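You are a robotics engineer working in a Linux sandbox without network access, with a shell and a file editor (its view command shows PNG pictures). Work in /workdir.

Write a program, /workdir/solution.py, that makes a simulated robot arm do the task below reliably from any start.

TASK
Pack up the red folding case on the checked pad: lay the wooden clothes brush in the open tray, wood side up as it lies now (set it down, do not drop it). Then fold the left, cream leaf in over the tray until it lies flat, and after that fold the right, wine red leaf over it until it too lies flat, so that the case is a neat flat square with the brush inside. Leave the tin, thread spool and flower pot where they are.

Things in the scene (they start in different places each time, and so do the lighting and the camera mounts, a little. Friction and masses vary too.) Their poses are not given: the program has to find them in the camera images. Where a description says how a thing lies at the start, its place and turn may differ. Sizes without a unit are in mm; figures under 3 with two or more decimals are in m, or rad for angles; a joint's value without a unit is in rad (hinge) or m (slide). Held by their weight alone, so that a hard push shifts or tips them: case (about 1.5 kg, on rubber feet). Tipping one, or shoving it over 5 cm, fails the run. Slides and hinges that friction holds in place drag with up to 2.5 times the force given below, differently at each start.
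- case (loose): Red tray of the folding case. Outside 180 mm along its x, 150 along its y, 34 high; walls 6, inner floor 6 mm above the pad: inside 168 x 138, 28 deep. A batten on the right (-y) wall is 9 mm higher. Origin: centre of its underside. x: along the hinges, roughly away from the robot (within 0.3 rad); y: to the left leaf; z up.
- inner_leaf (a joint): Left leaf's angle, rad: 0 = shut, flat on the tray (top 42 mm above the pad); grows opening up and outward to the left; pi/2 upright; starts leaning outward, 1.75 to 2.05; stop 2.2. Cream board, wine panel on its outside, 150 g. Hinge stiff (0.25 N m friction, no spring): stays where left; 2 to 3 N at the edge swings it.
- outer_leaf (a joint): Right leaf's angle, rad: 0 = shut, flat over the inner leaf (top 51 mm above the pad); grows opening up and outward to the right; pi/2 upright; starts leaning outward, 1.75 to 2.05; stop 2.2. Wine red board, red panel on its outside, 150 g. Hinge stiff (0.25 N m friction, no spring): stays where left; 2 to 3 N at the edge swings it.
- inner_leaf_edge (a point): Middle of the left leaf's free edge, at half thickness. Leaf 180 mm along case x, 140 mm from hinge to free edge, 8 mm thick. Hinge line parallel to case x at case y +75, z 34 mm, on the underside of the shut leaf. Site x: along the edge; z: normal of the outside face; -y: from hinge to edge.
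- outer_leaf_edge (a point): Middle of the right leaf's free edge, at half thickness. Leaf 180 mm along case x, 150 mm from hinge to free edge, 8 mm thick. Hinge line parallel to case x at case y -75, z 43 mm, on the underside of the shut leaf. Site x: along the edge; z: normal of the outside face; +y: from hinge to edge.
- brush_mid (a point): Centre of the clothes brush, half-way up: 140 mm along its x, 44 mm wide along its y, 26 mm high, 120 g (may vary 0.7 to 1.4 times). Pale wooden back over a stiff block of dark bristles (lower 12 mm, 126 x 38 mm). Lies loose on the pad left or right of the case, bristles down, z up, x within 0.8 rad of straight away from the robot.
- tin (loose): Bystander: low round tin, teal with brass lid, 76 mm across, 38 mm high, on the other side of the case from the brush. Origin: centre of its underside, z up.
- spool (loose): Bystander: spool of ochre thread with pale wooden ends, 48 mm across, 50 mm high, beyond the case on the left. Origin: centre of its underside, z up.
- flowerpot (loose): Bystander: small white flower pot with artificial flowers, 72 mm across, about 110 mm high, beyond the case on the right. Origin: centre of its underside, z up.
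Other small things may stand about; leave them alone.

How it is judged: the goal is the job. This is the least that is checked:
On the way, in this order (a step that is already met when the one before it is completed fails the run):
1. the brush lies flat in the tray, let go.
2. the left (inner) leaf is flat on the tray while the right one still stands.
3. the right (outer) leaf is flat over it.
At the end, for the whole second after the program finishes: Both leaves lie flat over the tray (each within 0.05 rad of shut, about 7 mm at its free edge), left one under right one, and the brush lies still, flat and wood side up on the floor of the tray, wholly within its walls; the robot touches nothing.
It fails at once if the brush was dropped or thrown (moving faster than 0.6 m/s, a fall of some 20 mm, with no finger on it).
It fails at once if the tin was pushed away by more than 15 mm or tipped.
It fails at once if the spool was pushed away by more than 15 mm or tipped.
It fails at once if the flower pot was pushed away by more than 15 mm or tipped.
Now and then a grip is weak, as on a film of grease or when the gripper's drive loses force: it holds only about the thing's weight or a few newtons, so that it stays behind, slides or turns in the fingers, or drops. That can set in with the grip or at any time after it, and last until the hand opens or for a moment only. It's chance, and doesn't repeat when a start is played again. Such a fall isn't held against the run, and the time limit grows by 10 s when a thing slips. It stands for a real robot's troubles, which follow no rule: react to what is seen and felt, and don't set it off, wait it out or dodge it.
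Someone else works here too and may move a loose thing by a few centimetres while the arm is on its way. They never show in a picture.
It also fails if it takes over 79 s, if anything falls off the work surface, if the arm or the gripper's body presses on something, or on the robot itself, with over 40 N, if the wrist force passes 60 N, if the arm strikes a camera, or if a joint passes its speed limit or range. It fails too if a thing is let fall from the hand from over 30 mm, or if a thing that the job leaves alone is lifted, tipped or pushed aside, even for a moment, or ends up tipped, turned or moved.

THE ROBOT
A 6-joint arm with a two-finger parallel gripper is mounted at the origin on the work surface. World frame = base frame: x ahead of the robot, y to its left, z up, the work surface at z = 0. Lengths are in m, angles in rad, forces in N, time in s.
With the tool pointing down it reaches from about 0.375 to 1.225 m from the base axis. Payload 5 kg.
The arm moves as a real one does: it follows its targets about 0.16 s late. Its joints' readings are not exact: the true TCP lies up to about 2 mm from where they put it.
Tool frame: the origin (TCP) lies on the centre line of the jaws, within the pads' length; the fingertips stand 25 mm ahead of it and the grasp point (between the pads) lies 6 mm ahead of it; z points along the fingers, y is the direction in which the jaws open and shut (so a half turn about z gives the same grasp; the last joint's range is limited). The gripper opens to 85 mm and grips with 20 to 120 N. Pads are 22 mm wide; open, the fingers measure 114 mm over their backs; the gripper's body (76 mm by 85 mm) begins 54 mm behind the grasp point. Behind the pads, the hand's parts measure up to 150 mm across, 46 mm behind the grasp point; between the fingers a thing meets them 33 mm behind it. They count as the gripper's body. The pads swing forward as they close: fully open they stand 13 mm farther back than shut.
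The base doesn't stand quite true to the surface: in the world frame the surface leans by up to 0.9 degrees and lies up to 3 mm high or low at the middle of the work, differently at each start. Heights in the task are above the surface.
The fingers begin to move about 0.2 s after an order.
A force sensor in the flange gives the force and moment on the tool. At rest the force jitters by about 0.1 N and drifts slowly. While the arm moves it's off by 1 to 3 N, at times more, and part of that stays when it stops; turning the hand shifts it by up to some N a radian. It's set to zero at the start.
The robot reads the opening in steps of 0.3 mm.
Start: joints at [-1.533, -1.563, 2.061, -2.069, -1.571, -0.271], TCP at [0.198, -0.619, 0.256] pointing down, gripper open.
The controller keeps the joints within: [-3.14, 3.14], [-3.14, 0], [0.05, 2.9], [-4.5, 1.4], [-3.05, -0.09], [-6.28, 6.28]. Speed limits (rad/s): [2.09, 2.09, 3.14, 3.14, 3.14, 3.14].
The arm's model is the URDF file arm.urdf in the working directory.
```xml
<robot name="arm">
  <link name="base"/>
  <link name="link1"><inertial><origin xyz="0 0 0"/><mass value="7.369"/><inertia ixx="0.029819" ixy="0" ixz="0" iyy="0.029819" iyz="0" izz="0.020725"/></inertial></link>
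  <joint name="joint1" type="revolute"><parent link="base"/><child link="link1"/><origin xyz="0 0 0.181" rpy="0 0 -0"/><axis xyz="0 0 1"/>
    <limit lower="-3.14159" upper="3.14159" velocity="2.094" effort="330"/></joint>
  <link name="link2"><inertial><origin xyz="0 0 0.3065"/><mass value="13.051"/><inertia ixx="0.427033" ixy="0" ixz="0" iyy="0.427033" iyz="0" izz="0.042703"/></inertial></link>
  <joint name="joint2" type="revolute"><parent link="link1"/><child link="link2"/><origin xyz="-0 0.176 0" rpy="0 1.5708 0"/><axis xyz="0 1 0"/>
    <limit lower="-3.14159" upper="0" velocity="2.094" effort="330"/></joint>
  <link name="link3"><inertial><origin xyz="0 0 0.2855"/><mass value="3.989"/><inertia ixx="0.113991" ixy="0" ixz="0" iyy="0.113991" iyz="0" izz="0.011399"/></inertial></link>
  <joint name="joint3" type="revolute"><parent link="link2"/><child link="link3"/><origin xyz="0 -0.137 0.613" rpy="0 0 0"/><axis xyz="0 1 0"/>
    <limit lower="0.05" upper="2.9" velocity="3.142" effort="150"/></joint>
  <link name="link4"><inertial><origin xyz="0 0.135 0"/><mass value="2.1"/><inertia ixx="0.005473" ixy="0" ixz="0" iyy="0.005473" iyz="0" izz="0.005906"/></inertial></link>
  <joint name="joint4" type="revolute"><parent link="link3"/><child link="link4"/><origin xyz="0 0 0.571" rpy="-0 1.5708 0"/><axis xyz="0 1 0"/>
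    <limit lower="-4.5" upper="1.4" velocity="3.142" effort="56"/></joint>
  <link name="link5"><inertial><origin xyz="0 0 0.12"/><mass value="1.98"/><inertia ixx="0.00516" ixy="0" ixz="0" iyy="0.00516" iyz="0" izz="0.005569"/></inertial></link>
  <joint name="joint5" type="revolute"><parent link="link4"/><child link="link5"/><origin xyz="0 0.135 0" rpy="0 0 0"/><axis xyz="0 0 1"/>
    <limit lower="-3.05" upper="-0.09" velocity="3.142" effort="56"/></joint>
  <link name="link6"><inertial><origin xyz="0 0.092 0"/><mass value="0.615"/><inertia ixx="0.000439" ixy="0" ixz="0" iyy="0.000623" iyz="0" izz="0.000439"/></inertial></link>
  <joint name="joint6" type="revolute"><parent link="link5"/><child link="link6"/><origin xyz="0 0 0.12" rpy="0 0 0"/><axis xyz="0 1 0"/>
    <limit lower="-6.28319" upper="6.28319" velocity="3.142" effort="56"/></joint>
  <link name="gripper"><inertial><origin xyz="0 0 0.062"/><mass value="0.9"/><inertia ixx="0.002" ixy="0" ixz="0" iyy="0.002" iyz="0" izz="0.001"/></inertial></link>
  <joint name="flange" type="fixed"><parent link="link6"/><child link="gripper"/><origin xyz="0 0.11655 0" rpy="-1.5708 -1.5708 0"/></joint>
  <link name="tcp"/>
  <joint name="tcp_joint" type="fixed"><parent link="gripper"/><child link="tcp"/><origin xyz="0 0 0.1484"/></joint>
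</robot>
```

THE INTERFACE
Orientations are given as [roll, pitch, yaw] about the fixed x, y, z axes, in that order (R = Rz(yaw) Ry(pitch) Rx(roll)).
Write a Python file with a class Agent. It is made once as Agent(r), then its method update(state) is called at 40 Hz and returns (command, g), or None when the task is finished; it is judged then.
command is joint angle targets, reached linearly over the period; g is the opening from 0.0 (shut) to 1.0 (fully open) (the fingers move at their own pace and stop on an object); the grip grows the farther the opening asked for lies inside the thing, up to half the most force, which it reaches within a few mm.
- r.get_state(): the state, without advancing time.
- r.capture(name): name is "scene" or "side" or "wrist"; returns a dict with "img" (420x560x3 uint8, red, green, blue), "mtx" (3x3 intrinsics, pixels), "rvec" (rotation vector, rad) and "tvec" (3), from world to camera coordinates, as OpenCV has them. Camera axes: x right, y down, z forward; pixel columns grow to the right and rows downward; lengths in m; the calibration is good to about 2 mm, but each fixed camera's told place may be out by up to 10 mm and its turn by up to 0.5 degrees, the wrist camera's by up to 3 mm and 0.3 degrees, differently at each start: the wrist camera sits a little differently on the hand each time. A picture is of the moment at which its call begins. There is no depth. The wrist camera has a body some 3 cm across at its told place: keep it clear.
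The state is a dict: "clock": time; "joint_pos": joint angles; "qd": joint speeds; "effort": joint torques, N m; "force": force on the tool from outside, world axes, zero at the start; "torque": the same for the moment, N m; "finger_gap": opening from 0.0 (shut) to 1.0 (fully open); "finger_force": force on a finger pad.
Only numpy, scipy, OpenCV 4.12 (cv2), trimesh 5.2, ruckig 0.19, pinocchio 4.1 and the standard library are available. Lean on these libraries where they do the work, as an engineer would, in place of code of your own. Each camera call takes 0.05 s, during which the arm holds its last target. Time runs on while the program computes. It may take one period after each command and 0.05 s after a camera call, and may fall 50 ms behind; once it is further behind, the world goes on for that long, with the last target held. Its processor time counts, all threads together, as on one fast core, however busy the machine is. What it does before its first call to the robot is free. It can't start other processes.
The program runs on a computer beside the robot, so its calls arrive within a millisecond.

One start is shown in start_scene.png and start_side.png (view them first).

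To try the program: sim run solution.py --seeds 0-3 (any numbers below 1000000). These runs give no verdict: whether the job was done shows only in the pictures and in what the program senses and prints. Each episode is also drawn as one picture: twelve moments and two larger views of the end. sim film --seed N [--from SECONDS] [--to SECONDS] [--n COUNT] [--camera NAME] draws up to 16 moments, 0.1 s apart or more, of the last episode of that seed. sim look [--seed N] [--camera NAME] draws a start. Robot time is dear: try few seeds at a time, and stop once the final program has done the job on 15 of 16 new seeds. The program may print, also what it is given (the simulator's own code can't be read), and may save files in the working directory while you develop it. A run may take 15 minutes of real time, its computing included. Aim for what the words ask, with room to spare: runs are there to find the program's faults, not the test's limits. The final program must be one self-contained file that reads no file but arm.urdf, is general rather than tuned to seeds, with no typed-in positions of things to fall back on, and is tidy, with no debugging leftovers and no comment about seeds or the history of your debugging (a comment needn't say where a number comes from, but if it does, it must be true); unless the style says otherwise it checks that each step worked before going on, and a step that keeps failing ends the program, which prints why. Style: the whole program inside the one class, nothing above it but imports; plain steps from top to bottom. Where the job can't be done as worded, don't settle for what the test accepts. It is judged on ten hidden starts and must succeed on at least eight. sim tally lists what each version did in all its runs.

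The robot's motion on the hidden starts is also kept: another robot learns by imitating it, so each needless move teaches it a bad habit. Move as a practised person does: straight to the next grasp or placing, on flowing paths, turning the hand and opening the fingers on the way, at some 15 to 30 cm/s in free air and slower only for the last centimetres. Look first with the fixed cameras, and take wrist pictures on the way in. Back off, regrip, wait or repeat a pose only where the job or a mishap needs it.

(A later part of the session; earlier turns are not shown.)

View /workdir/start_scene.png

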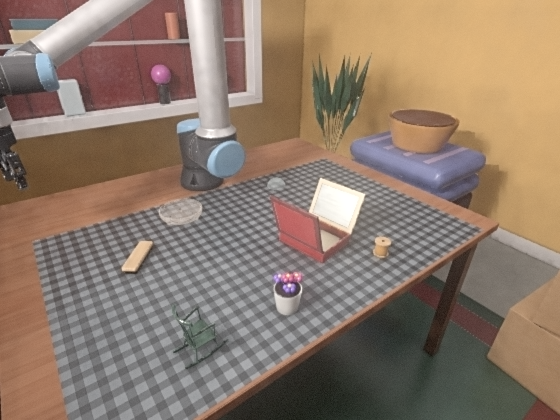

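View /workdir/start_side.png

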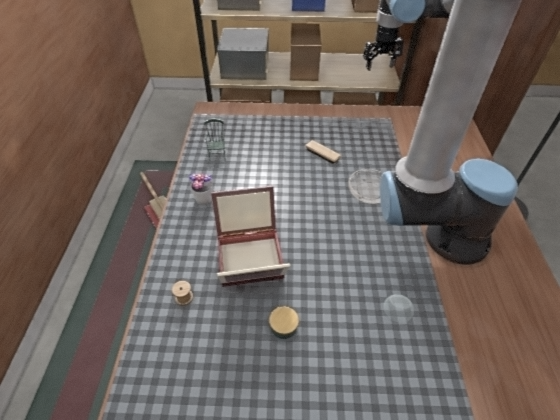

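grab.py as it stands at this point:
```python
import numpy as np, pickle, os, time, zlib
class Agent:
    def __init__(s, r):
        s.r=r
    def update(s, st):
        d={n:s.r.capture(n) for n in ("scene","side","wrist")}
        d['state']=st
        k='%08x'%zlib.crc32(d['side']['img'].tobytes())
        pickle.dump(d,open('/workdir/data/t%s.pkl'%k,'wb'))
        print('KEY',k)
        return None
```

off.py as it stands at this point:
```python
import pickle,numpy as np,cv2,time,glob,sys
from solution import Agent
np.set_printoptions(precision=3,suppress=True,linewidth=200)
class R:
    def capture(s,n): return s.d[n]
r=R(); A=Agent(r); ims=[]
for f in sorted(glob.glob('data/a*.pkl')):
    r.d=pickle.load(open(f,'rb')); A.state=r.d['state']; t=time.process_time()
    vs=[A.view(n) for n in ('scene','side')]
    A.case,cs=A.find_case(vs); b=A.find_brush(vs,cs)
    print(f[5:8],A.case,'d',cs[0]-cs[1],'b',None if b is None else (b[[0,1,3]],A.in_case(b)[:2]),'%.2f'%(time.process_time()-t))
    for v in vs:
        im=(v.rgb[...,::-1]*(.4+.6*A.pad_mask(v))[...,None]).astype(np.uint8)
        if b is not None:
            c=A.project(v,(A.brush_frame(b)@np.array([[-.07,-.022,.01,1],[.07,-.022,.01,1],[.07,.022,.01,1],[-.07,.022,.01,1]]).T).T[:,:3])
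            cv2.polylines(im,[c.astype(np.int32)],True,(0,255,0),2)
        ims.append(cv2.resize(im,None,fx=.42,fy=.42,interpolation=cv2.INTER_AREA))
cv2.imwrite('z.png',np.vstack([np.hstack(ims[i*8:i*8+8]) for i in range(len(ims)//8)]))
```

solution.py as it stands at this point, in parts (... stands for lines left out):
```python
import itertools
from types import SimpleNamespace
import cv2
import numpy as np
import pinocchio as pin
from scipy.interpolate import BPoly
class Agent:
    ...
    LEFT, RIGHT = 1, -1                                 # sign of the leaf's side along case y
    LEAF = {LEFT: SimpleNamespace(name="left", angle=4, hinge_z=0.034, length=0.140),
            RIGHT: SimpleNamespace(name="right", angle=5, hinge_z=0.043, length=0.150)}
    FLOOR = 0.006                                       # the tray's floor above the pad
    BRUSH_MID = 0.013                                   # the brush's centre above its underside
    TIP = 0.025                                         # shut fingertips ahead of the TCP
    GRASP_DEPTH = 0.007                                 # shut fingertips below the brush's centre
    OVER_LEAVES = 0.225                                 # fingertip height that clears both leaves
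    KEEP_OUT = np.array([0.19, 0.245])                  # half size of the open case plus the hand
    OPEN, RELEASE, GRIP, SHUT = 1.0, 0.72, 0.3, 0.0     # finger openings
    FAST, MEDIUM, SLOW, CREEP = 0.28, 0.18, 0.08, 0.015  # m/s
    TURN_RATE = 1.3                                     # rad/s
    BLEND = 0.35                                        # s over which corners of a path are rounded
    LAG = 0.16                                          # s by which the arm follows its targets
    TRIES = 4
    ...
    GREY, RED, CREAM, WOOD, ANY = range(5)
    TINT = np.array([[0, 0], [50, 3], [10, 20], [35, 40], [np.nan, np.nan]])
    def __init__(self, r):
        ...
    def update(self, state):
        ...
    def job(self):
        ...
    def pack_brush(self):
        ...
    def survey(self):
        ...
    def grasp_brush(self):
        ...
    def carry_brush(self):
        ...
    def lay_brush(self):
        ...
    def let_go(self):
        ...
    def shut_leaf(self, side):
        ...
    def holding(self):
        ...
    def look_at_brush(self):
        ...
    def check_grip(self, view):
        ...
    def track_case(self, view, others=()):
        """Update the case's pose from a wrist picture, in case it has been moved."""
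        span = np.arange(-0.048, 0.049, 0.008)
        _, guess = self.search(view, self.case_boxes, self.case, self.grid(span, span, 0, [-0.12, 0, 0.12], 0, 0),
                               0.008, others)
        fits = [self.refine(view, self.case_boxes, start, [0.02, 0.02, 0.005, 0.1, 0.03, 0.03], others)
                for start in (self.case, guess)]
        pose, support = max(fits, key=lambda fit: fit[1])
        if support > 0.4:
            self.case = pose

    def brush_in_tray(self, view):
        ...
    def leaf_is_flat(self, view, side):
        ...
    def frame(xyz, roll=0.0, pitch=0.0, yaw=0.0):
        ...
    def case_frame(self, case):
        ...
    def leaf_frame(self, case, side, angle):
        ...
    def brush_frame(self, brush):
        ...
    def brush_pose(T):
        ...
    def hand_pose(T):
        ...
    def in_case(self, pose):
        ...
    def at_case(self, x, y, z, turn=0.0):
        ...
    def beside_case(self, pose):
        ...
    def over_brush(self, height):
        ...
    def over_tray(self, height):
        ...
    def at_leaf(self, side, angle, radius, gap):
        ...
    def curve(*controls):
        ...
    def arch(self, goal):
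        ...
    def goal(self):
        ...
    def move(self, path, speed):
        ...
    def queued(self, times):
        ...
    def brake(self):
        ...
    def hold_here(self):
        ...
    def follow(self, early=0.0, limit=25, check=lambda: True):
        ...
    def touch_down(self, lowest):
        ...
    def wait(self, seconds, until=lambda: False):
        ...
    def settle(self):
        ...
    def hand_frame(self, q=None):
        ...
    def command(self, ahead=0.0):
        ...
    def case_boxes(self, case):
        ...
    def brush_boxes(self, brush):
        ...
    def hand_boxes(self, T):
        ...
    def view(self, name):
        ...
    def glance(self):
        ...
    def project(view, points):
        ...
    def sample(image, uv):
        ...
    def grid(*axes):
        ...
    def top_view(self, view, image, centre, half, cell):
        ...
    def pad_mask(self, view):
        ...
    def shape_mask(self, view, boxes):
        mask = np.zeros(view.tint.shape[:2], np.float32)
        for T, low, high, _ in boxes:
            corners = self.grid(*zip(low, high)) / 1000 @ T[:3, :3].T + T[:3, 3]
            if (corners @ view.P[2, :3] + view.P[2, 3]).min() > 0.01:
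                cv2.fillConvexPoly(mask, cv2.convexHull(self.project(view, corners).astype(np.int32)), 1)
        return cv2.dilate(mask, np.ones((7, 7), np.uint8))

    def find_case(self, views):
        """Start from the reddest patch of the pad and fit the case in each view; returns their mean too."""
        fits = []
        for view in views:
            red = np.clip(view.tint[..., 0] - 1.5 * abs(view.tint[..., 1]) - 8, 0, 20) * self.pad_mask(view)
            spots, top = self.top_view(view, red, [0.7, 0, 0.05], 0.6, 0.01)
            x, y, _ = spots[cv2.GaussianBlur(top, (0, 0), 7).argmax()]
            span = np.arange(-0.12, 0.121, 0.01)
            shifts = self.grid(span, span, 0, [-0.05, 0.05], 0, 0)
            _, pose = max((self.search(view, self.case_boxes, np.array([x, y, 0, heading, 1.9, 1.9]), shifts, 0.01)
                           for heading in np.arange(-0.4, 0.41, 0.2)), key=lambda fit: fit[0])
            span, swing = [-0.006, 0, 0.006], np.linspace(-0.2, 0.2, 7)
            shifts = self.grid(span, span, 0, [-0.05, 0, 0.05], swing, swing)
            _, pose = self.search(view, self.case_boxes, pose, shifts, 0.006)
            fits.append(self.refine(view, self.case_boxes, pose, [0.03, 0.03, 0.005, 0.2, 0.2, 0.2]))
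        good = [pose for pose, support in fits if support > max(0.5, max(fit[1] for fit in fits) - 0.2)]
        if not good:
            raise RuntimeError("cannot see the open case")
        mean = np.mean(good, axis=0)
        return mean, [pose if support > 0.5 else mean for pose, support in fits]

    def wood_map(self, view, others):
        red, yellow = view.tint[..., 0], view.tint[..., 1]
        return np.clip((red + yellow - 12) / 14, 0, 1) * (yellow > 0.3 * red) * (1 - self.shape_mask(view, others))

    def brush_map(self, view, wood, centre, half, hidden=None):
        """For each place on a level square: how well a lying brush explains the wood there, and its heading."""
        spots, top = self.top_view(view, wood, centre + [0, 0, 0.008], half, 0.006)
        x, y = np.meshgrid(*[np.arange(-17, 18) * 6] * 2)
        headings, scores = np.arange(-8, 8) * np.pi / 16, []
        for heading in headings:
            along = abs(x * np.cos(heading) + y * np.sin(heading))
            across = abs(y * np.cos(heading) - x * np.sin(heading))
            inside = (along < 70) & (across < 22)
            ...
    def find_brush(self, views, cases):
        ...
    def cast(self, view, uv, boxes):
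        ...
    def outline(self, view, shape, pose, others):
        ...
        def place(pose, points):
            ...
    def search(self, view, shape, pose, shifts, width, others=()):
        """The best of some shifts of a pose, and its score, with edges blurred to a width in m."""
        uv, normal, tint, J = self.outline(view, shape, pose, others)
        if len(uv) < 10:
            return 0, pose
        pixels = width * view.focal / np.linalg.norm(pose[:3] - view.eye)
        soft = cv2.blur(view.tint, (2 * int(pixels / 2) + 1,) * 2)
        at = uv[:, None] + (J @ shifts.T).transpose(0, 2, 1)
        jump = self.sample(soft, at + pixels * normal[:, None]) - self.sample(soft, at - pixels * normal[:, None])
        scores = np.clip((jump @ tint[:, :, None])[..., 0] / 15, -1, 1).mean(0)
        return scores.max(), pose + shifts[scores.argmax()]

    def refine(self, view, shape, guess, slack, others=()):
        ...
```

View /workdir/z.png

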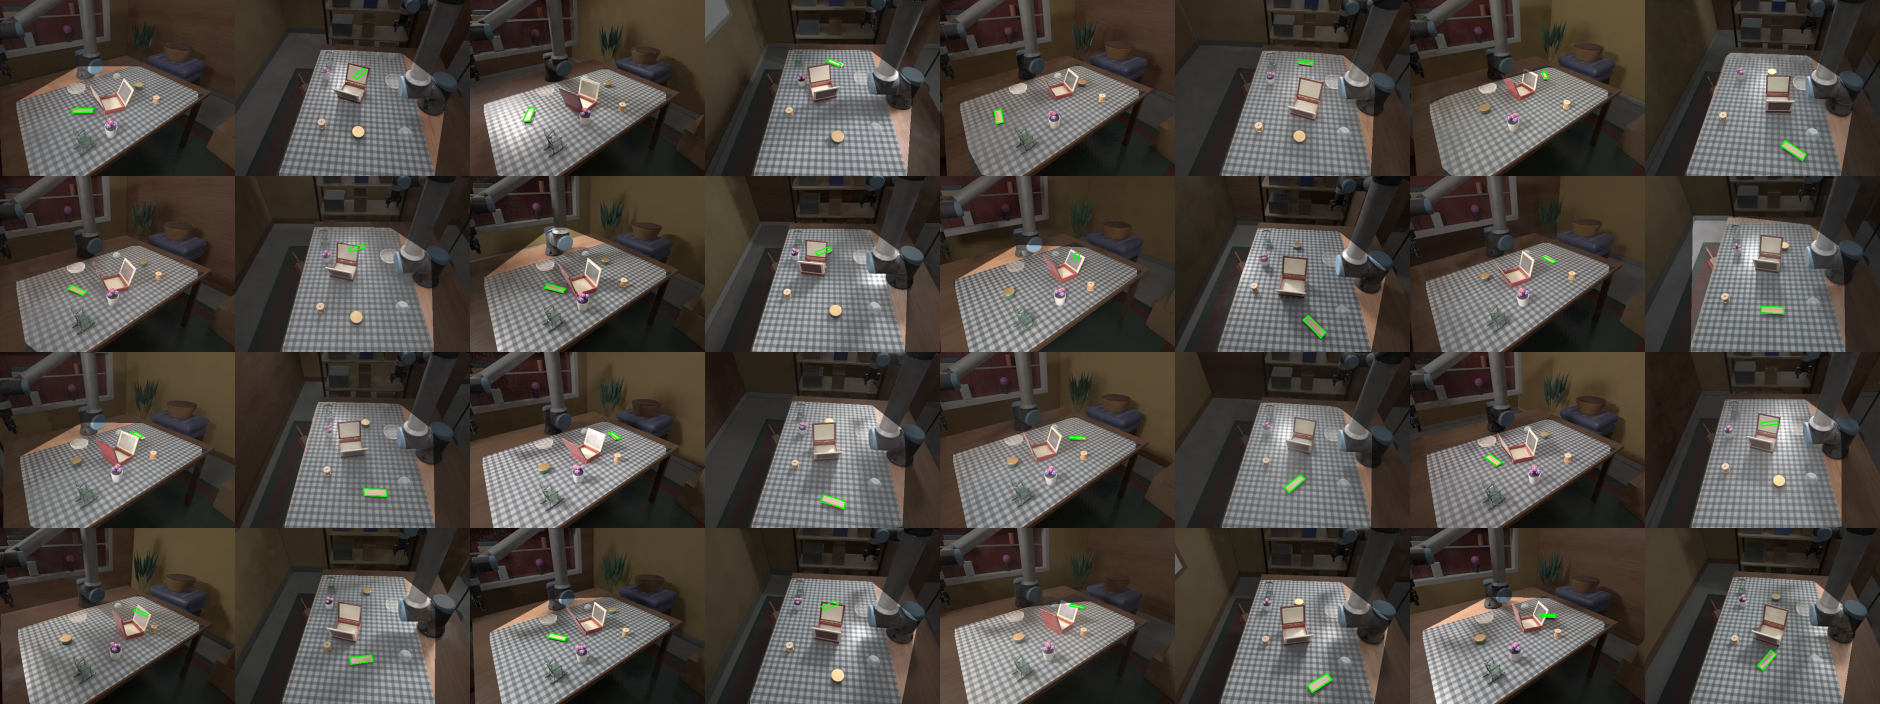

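```bash
cd /workdir; sim run grab.py --seeds 16-47 > log.txt; python - <<'E'
import re,os
t=open('log.txt').read()
for s,k in re.findall(r'seed (\d+):.*?KEY (\w+)',t,re.S): os.rename(f'data/t{k}.pkl',f'data/a{int(s):02d}.pkl')
s=open('solution.py').read()
a=s.index('    def find_case(');b=s.index('    def wood_map(')
s=s[:a]+'''    def find_case(self, views):
        """Fit the case where all views agree on red; returns the mean pose and each view's own."""
        redness = 1
        for view in views:
            red = np.clip(view.tint[..., 0] - 1.5 * abs(view.tint[..., 1]) - 8, 0, 20) * self.pad_mask(view)
            spots, top = self.top_view(view, red, [0.7, 0, 0.05], 0.6, 0.01)
            redness = redness * cv2.GaussianBlur(top, (0, 0), 7)
        x, y, _ = spots[redness.argmax()]
        span = np.arange(-0.1, 0.101, 0.01)
        wide = self.grid(span, span, 0, [-0.05, 0.05], 0, 0)
        guesses = [max((self.search(view, self.case_boxes, np.array([x, y, 0, heading, 1.9, 1.9]), wide, 0.01)
                        for heading in np.arange(-0.4, 0.41, 0.2)), key=lambda fit: fit[1])[0] for view in views]
        fits = [self.fit_case(view, guess) for view, guess in zip(views, guesses)]
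        fits = [max(own, self.fit_case(view, other[0]), key=lambda fit: fit[1])
                for view, own, other in zip(views, fits, fits[::-1])]
        enough = max(0.5, max(support for _, support in fits) - 0.2)
        good = [pose for pose, support in fits if support >= enough]
        if not good:
            raise RuntimeError("cannot see the open case")
        mean = np.mean(good, axis=0)
        return mean, [pose if support >= enough else mean for pose, support in fits]

    def fit_case(self, view, guess):
        span, swing = np.arange(-0.024, 0.025, 0.006), np.linspace(-0.2, 0.2, 9)
        guess, _ = self.search(view, self.case_boxes, guess, self.grid(span, span, 0, [-0.05, 0, 0.05], 0, 0), 0.008)
        guess, _ = self.search(view, self.case_boxes, guess, self.grid(0, 0, 0, 0, swing, swing), 0.006)
        return self.refine(view, self.case_boxes, guess, [0.03, 0.03, 0.005, 0.2, 0.2, 0.2])

'''+s[b:]
s=s.replace("            return 0, pose\n","            return pose, 0\n").replace("return scores.max(), pose + shifts[scores.argmax()]","return pose + shifts[scores.argmax()], scores.max()").replace("_, guess = self.search(view, self.case_boxes, self.case","guess, _ = self.search(view, self.case_boxes, self.case")
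open('solution.py','w').write(s)
E
OMP_NUM_THREADS=1 python off.py
```

View /workdir/z.png

```text
a00 [ 0.575 -0.059  0.001 -0.29   2.009  2.022] d [-0.013  0.003  0.008  0.009  0.062  0.045] b (array([ 0.519, -0.265,  0.982]), array([ 0.005, -0.213])) 0.46
a01 [ 0.573 -0.056 -0.002  0.272  1.837  1.893] d [ 0.002  0.002 -0.001 -0.009  0.02  -0.008] b (array([ 0.481, -0.406, -0.589]), array([-0.183, -0.312])) 0.42
a02 [ 0.49   0.083  0.001 -0.238  1.921  1.959] d [-0.016 -0.007  0.006  0.03   0.047  0.037] b (array([ 0.506, -0.435, -0.196]), array([ 0.138, -0.5  ])) 0.39
a03 [0.45  0.014 0.    0.021 1.79  1.885] d [ 0.005 -0.008 -0.002 -0.023  0.008  0.017] b (array([ 0.358,  0.372, -0.589]), array([-0.084,  0.36 ])) 0.43
a04 [ 0.609 -0.051  0.001 -0.238  1.95   1.847] d [-0.018  0.003  0.005  0.018  0.056 -0.002] b (array([ 0.511, -0.299,  0.393]), array([-0.037, -0.264])) 0.42
a05 [ 0.638 -0.097 -0.001 -0.131  1.759  1.873] d [-0.005 -0.007  0.002  0.006  0.045 -0.017] b (array([ 0.57 , -0.267,  0.589]), array([-0.045, -0.177])) 0.38
a06 [ 0.554  0.084  0.006 -0.076  2.053  1.968] d [-0.003 -0.008  0.     0.003  0.043 -0.036] b (array([ 0.414,  0.364, -0.785]), array([-0.161,  0.269])) 0.38
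a07 [ 0.516 -0.081  0.004 -0.158  1.842  2.003] d [-0.01  -0.     0.002  0.018  0.038  0.015] b (array([0.49 , 0.313, 0.   ]), array([-0.088,  0.385])) 0.40
a08 [ 0.59  -0.037 -0.001  0.156  1.972  1.898] d [ 0.02   0.006 -0.003 -0.048 -0.039 -0.047] b (array([0.42 , 0.321, 0.   ]), array([-0.112,  0.38 ])) 0.40
a09 [ 0.558  0.019 -0.001  0.166  1.997  2.006] d [-0.01  -0.012  0.004 -0.044  0.1    0.036] b (array([ 0.496,  0.407, -0.196]), array([0.003, 0.393])) 0.40
a10 [ 0.517 -0.076  0.004 -0.21   1.929  1.782] d [0. 0. 0. 0. 0. 0.] b (array([0.545, 0.282, 0.785]), array([-0.047,  0.356])) 0.40
a11 [ 0.543 -0.06   0.    -0.273  1.793  2.034] d [-0.018 -0.006  0.002  0.014  0.027 -0.027] b (array([ 0.493, -0.26 ,  0.196]), array([ 0.006, -0.206])) 0.43
a12 [ 0.632  0.074  0.001 -0.204  1.835  1.826] d [ 0.005 -0.011 -0.002 -0.03  -0.022 -0.047] b (array([0.51 , 0.306, 0.196]), array([-0.167,  0.202])) 0.33
a13 [ 0.523  0.039  0.004 -0.139  1.778  2.034] d [ 0.005 -0.003 -0.002 -0.012  0.018 -0.045] b (array([ 0.521, -0.239,  0.589]), array([ 0.036, -0.276])) 0.31
a14 [0.551 0.053 0.001 0.214 1.952 1.939] d [-0.013  0.008  0.001 -0.024  0.012 -0.023] b (array([0.399, 0.393, 0.589]), array([-0.076,  0.365])) 0.30
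a15 [ 0.524  0.068  0.001 -0.283  1.913  1.812] d [ 0.009 -0.011  0.005 -0.006  0.028  0.006] b (array([0.528, 0.288, 0.982]), array([-0.058,  0.212])) 0.33
a16 [ 0.481  0.047  0.003 -0.103  1.939  1.781] d [ 0.001  0.013  0.001 -0.031  0.008 -0.03 ] b (array([0.425, 0.363, 0.589]), array([-0.088,  0.309])) 0.29
a17 [ 0.554  0.088  0.002 -0.082  1.817  1.898] d [ 0.003  0.006  0.    -0.015  0.04  -0.01 ] b (array([ 0.378,  0.284, -0.393]), array([-0.191,  0.181])) 0.33
a18 [ 0.66  -0.     0.003 -0.26   2.024  1.912] d [ 0.007 -0.014  0.001  0.01   0.029 -0.002] b (array([ 0.538, -0.302, -0.589]), array([-0.04 , -0.323])) 0.34
a19 [ 0.576 -0.059  0.001 -0.258  1.841  1.971] d [-0.024  0.003  0.004  0.022  0.03  -0.014] b (array([0.652, 0.287, 0.589]), array([-0.015,  0.354])) 0.34
a20 [ 0.477 -0.037  0.001 -0.004  1.922  1.767] d [-0.005  0.002  0.001 -0.033  0.049  0.005] b (array([ 0.397, -0.195, -0.196]), array([-0.079, -0.158])) 0.35
a21 [ 0.505  0.065  0.004 -0.235  1.985  2.019] d [-0.001 -0.004  0.005  0.036  0.065  0.003] b (array([0.419, 0.261, 0.393]), array([-0.129,  0.171])) 0.31
a22 [ 0.579 -0.042  0.001  0.088  1.894  2.051] d [-0.002  0.001  0.    -0.016  0.018 -0.043] b (array([ 0.523, -0.224,  0.196]), array([-0.072, -0.176])) 0.31
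a23 [ 0.665  0.011  0.001 -0.225  1.952  2.007] d [-0.005  0.008  0.003 -0.003  0.04  -0.058] b (array([0.411, 0.339, 0.196]), array([-0.321,  0.263])) 0.30
a24 [0.66  0.012 0.001 0.016 1.926 1.936] d [-0.004  0.008 -0.001 -0.002  0.053  0.007] b (array([0.406, 0.298, 0.589]), array([-0.249,  0.29 ])) 0.33
a25 [ 0.476  0.014  0.003 -0.094  1.745  1.82 ] d [ 0.009 -0.012  0.001 -0.024  0.006 -0.037] b (array([ 0.408,  0.306, -0.393]), array([-0.095,  0.284])) 0.32
a26 [ 0.469  0.012 -0.001  0.122  2.019  1.925] d [-0.    -0.003  0.004 -0.035  0.06  -0.01 ] b (array([ 0.443, -0.344, -0.589]), array([-0.069, -0.35 ])) 0.38
a27 [ 0.568 -0.05   0.003 -0.108  2.042  1.979] d [ 0.021 -0.006  0.003  0.03   0.057  0.018] b (array([ 0.53 , -0.226,  0.589]), array([-0.019, -0.179])) 0.33
a28 [ 0.624  0.052  0.    -0.284  1.771  1.851] d [-0.003  0.009  0.003  0.012  0.031 -0.015] b (array([ 0.472, -0.166,  0.982]), array([-0.085, -0.252])) 0.35
a29 [ 0.517  0.018 -0.001 -0.155  1.818  1.737] d [ 0.016 -0.014  0.003 -0.024  0.035  0.01 ] b (array([ 0.539,  0.274, -0.785]), array([-0.018,  0.256])) 0.30
a30 [ 0.485 -0.03   0.001  0.042  1.995  2.019] d [-0.003  0.005 -0.005  0.01   0.019 -0.073] b (array([ 0.561,  0.262, -0.196]), array([0.088, 0.289])) 0.30
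a31 [ 0.67   0.006  0.002 -0.003  1.942  1.781] d [-0.007  0.01  -0.     0.037  0.02   0.031] b (array([0.398, 0.388, 0.   ]), array([-0.273,  0.381])) 0.30
a32 [ 0.513  0.029  0.002 -0.104  1.976  2.033] d [-0.011 -0.004  0.005 -0.003  0.06  -0.033] b (array([ 0.355,  0.243, -0.196]), array([-0.179,  0.196])) 0.30
a33 [ 0.644  0.082 -0.001 -0.163  1.943  1.847] d [ 0.005 -0.005  0.006 -0.019  0.053  0.009] b (array([ 0.444, -0.37 ,  0.196]), array([-0.124, -0.478])) 0.30
a34 [0.573 0.005 0.002 0.089 1.895 2.01 ] d [ 0.005 -0.007  0.002  0.007  0.031 -0.033] b (array([ 0.613, -0.279,  0.393]), array([ 0.015, -0.286])) 0.30
a35 [ 0.604 -0.09  -0.004  0.266  1.822  1.75 ] d [ 0.001 -0.01   0.    -0.012  0.088  0.018] b (array([ 0.584, -0.374,  0.196]), array([-0.094, -0.269])) 0.31
a36 [ 0.578 -0.119  0.003 -0.057  1.982  1.927] d [ 0.003  0.011  0.003 -0.013  0.058 -0.077] b (array([ 0.438,  0.227, -0.982]), array([-0.16 ,  0.337])) 0.32
a37 [ 0.534 -0.024  0.001  0.11   1.848  1.906] d [ 0.009  0.003 -0.005 -0.031 -0.007 -0.075] b (array([ 0.616, -0.368, -0.982]), array([ 0.044, -0.351])) 0.35
a38 [ 0.63  -0.072  0.001  0.078  2.05   1.771] d [-0.003 -0.015 -0.     0.006  0.068 -0.067] b (array([ 0.556, -0.362, -0.196]), array([-0.096, -0.283])) 0.34
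a39 [ 0.603 -0.032  0.001 -0.119  1.93   2.006] d [ 0.004  0.009  0.002  0.014  0.044 -0.034] b (array([0.517, 0.248, 0.   ]), array([-0.119,  0.268])) 0.32
a40 [ 0.565  0.024  0.006 -0.257  1.98   2.05 ] d [-0.     0.006  0.005  0.015  0.053 -0.073] b (array([0.383, 0.328, 0.196]), array([-0.253,  0.248])) 0.38
a41 [0.56  0.071 0.006 0.183 2.003 1.878] d [-0.003  0.017  0.002  0.012 -0.028 -0.037] b (array([ 0.81 ,  0.291, -0.982]), array([0.286, 0.171])) 0.32
a42 [0.648 0.112 0.003 0.129 1.804 2.066] d [-0.007  0.003 -0.004  0.018  0.084 -0.029] b (array([ 0.418, -0.388, -0.196]), array([-0.292, -0.466])) 0.31
a43 [ 0.524 -0.02   0.001  0.211  1.955  1.823] d [-0.007  0.019  0.006  0.029  0.042  0.017] b (array([ 0.594,  0.254, -0.393]), array([0.126, 0.253])) 0.32
a44 [ 0.616 -0.035 -0.001  0.287  1.822  2.016] d [ 0.001  0.006 -0.001  0.002  0.002 -0.046] b (array([ 0.512, -0.385, -0.196]), array([-0.199, -0.306])) 0.30
a45 [ 0.637 -0.07   0.004  0.188  1.967  2.002] d [-0.016 -0.004  0.006 -0.017  0.119 -0.009] b (array([ 0.425, -0.414, -0.196]), array([-0.273, -0.298])) 0.30
a46 [ 0.488 -0.086  0.     0.063  2.021  1.774] d [-0.005 -0.003 -0.002 -0.015 -0.007 -0.012] b (array([ 0.78 ,  0.11 , -0.785]), array([0.304, 0.177])) 0.30
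a47 [ 0.594 -0.028  0.001 -0.24   2.046  1.83 ] d [ 0.008 -0.02   0.004  0.029  0.035 -0.001] b (array([ 0.556,  0.402, -0.393]), array([-0.139,  0.409])) 0.31
```

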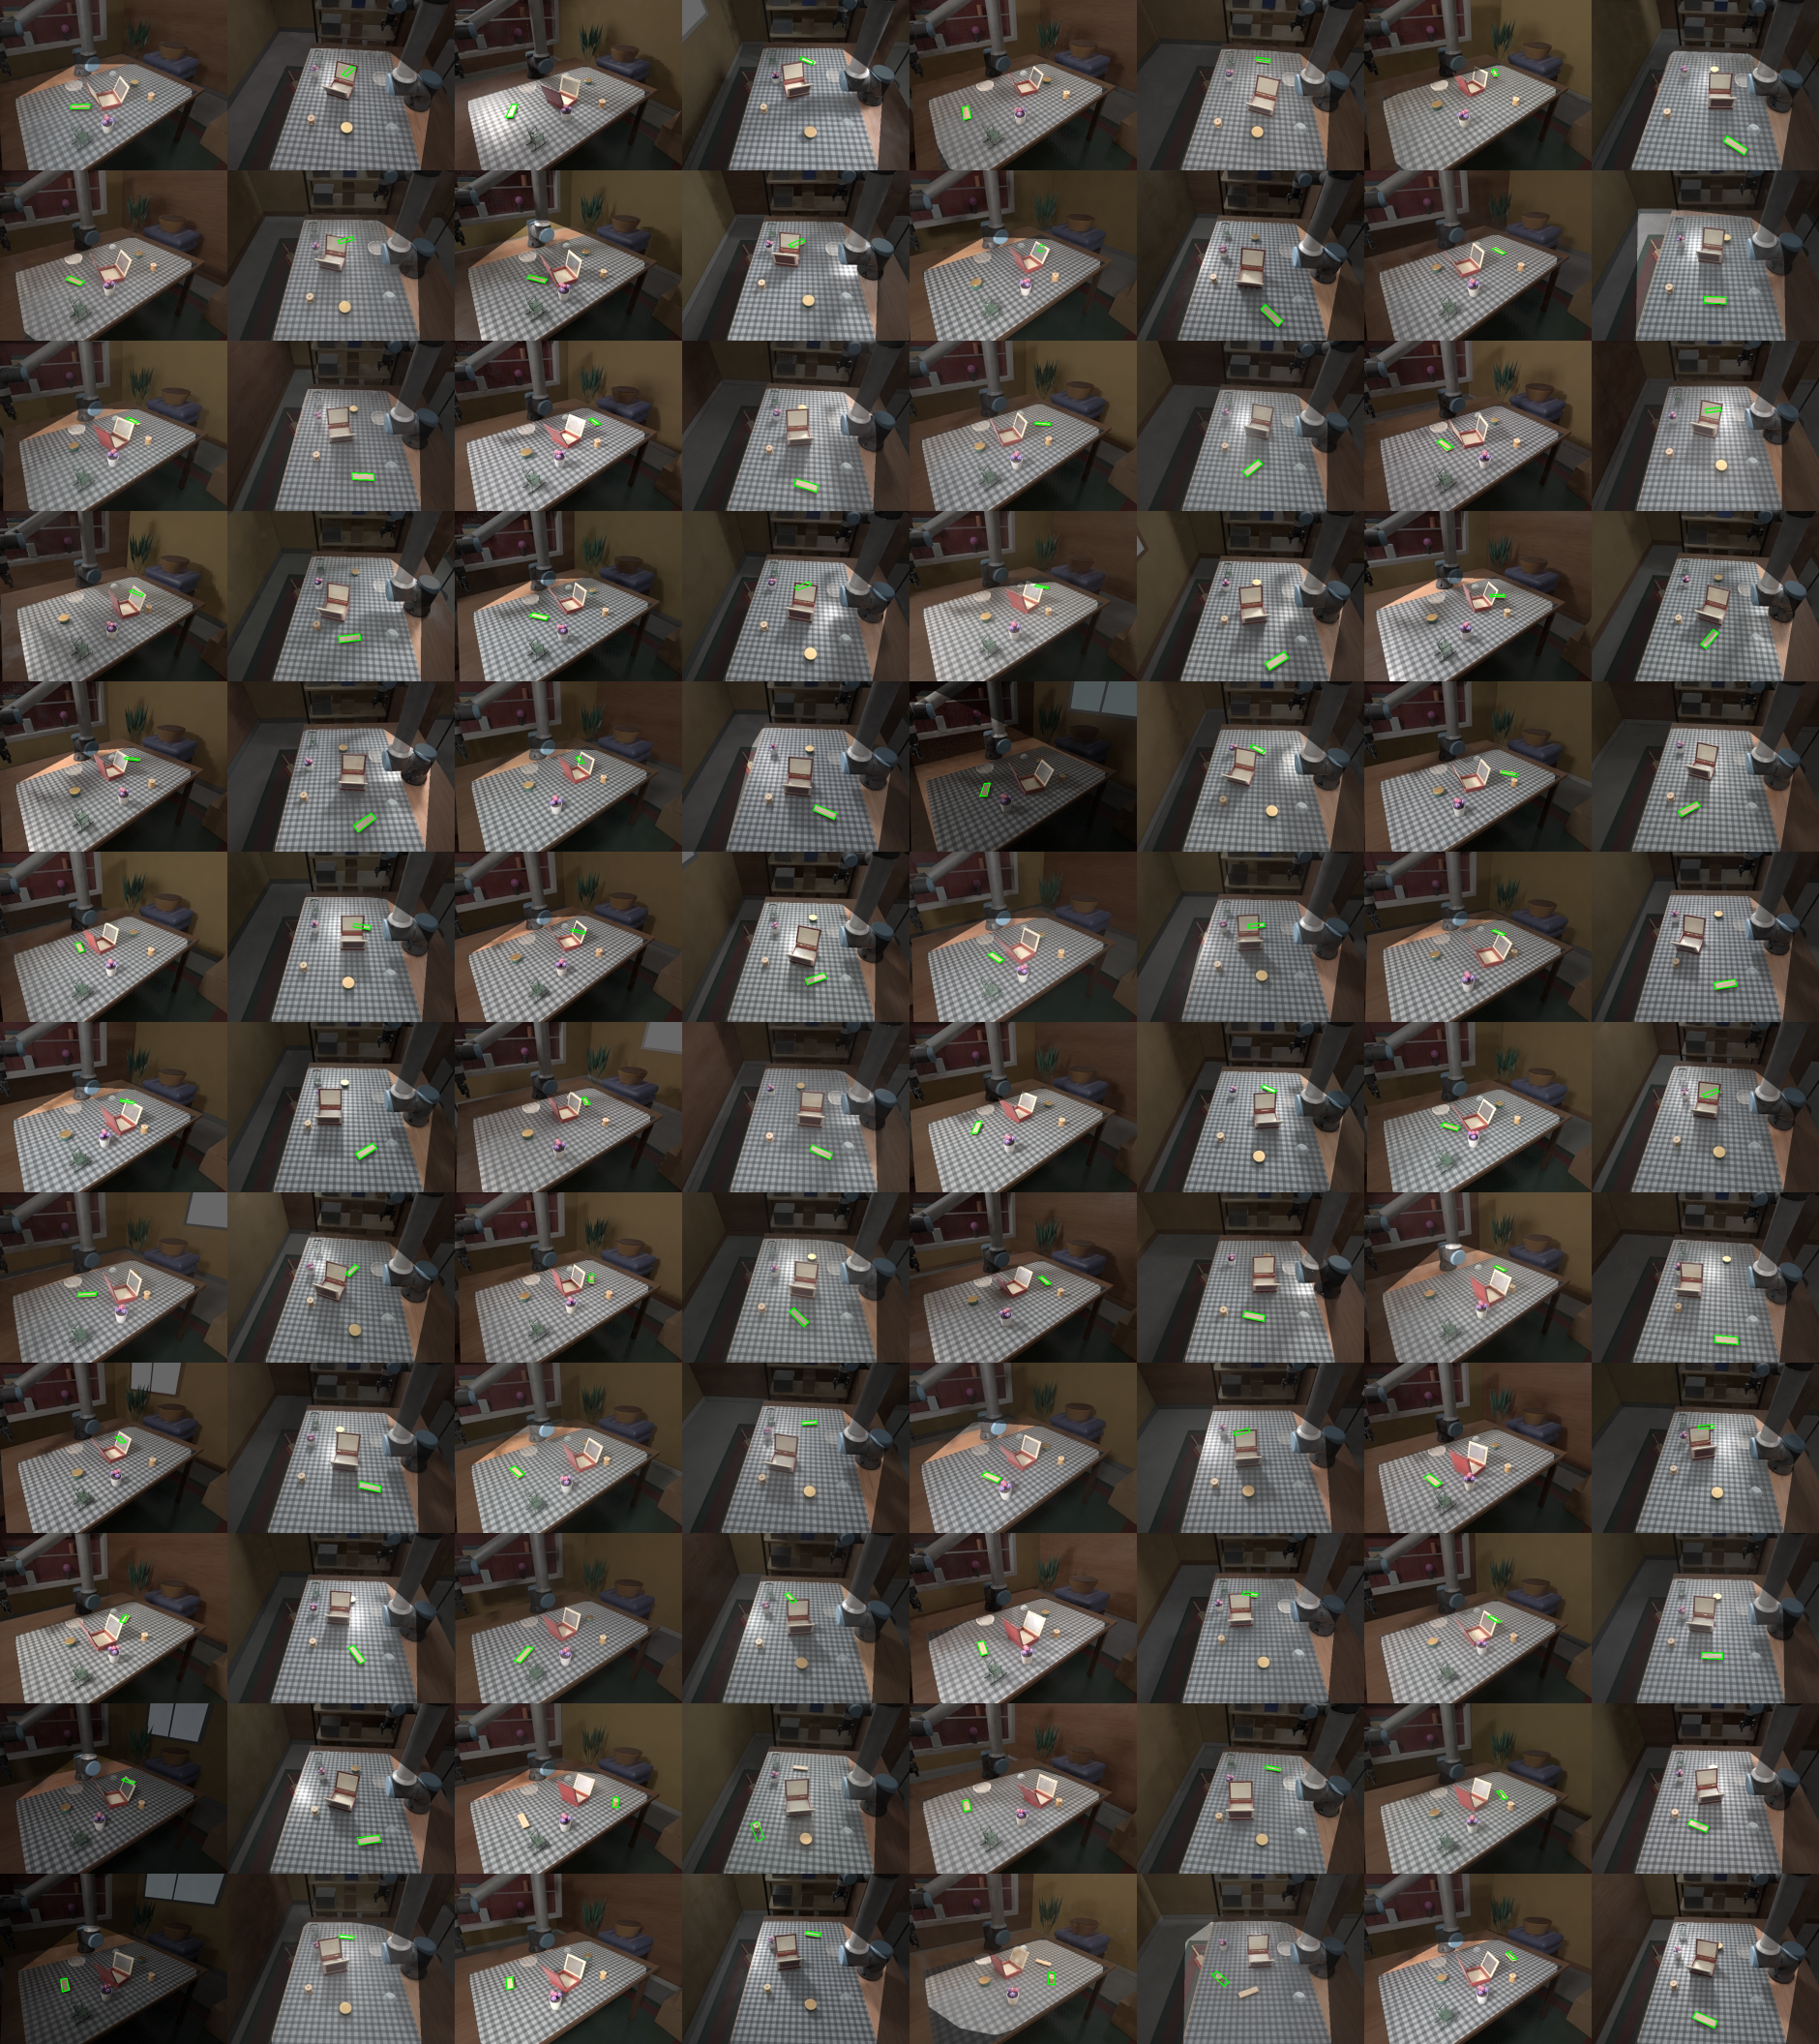

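```bash
cd /workdir; cat > t3.py <<'E'
import pickle,numpy as np,cv2
from solution import Agent
class R:
    def capture(s,n): return s.d[n]
r=R(); A=Agent(r); rows=[]
for i in (41,46,18,44):
    r.d=pickle.load(open(f'data/a{i}.pkl','rb')); A.state=r.d['state']; row=[]
    for n in ('scene','side'):
        v=A.view(n); w=np.clip((v.tint.sum(2))*4+60,0,255).astype(np.uint8)
        row+=[r.d[n]['img'][...,::-1][90:380,70:490],cv2.cvtColor(w,cv2.COLOR_GRAY2BGR)[90:380,70:490]]
        m=A.pad_mask(v)>0
        print(i,n,np.median(v.rgb[m],0),np.median(v.tint[m],0),np.percentile(v.rgb[m][:,1],[10,90]), np.percentile(v.tint[m][:,0],99))
    rows.append(np.hstack(row))
cv2.imwrite('z.png',np.vstack(rows))
E
python t3.py
```

View /workdir/z.png

```text
41 scene [144. 140. 139.] [0. 1.] [ 97. 188.] 91.0
41 side [114. 116. 116.] [-3.  0.] [ 81. 159.] 29.0
46 scene [137. 134. 132.] [3. 3.] [110. 163.] 57.0
46 side [109. 110. 111.] [-1. -2.] [ 85. 138.] 28.0
18 scene [56. 52. 47.] [3. 2.] [15. 81.] 26.0
18 side [115. 115. 115.] [-2. -1.] [ 81. 159.] 33.0
44 scene [50. 48. 46.] [0. 0.] [31. 70.] 34.0
44 side [122. 122. 124.] [-2. -2.] [ 94. 160.] 28.0
```

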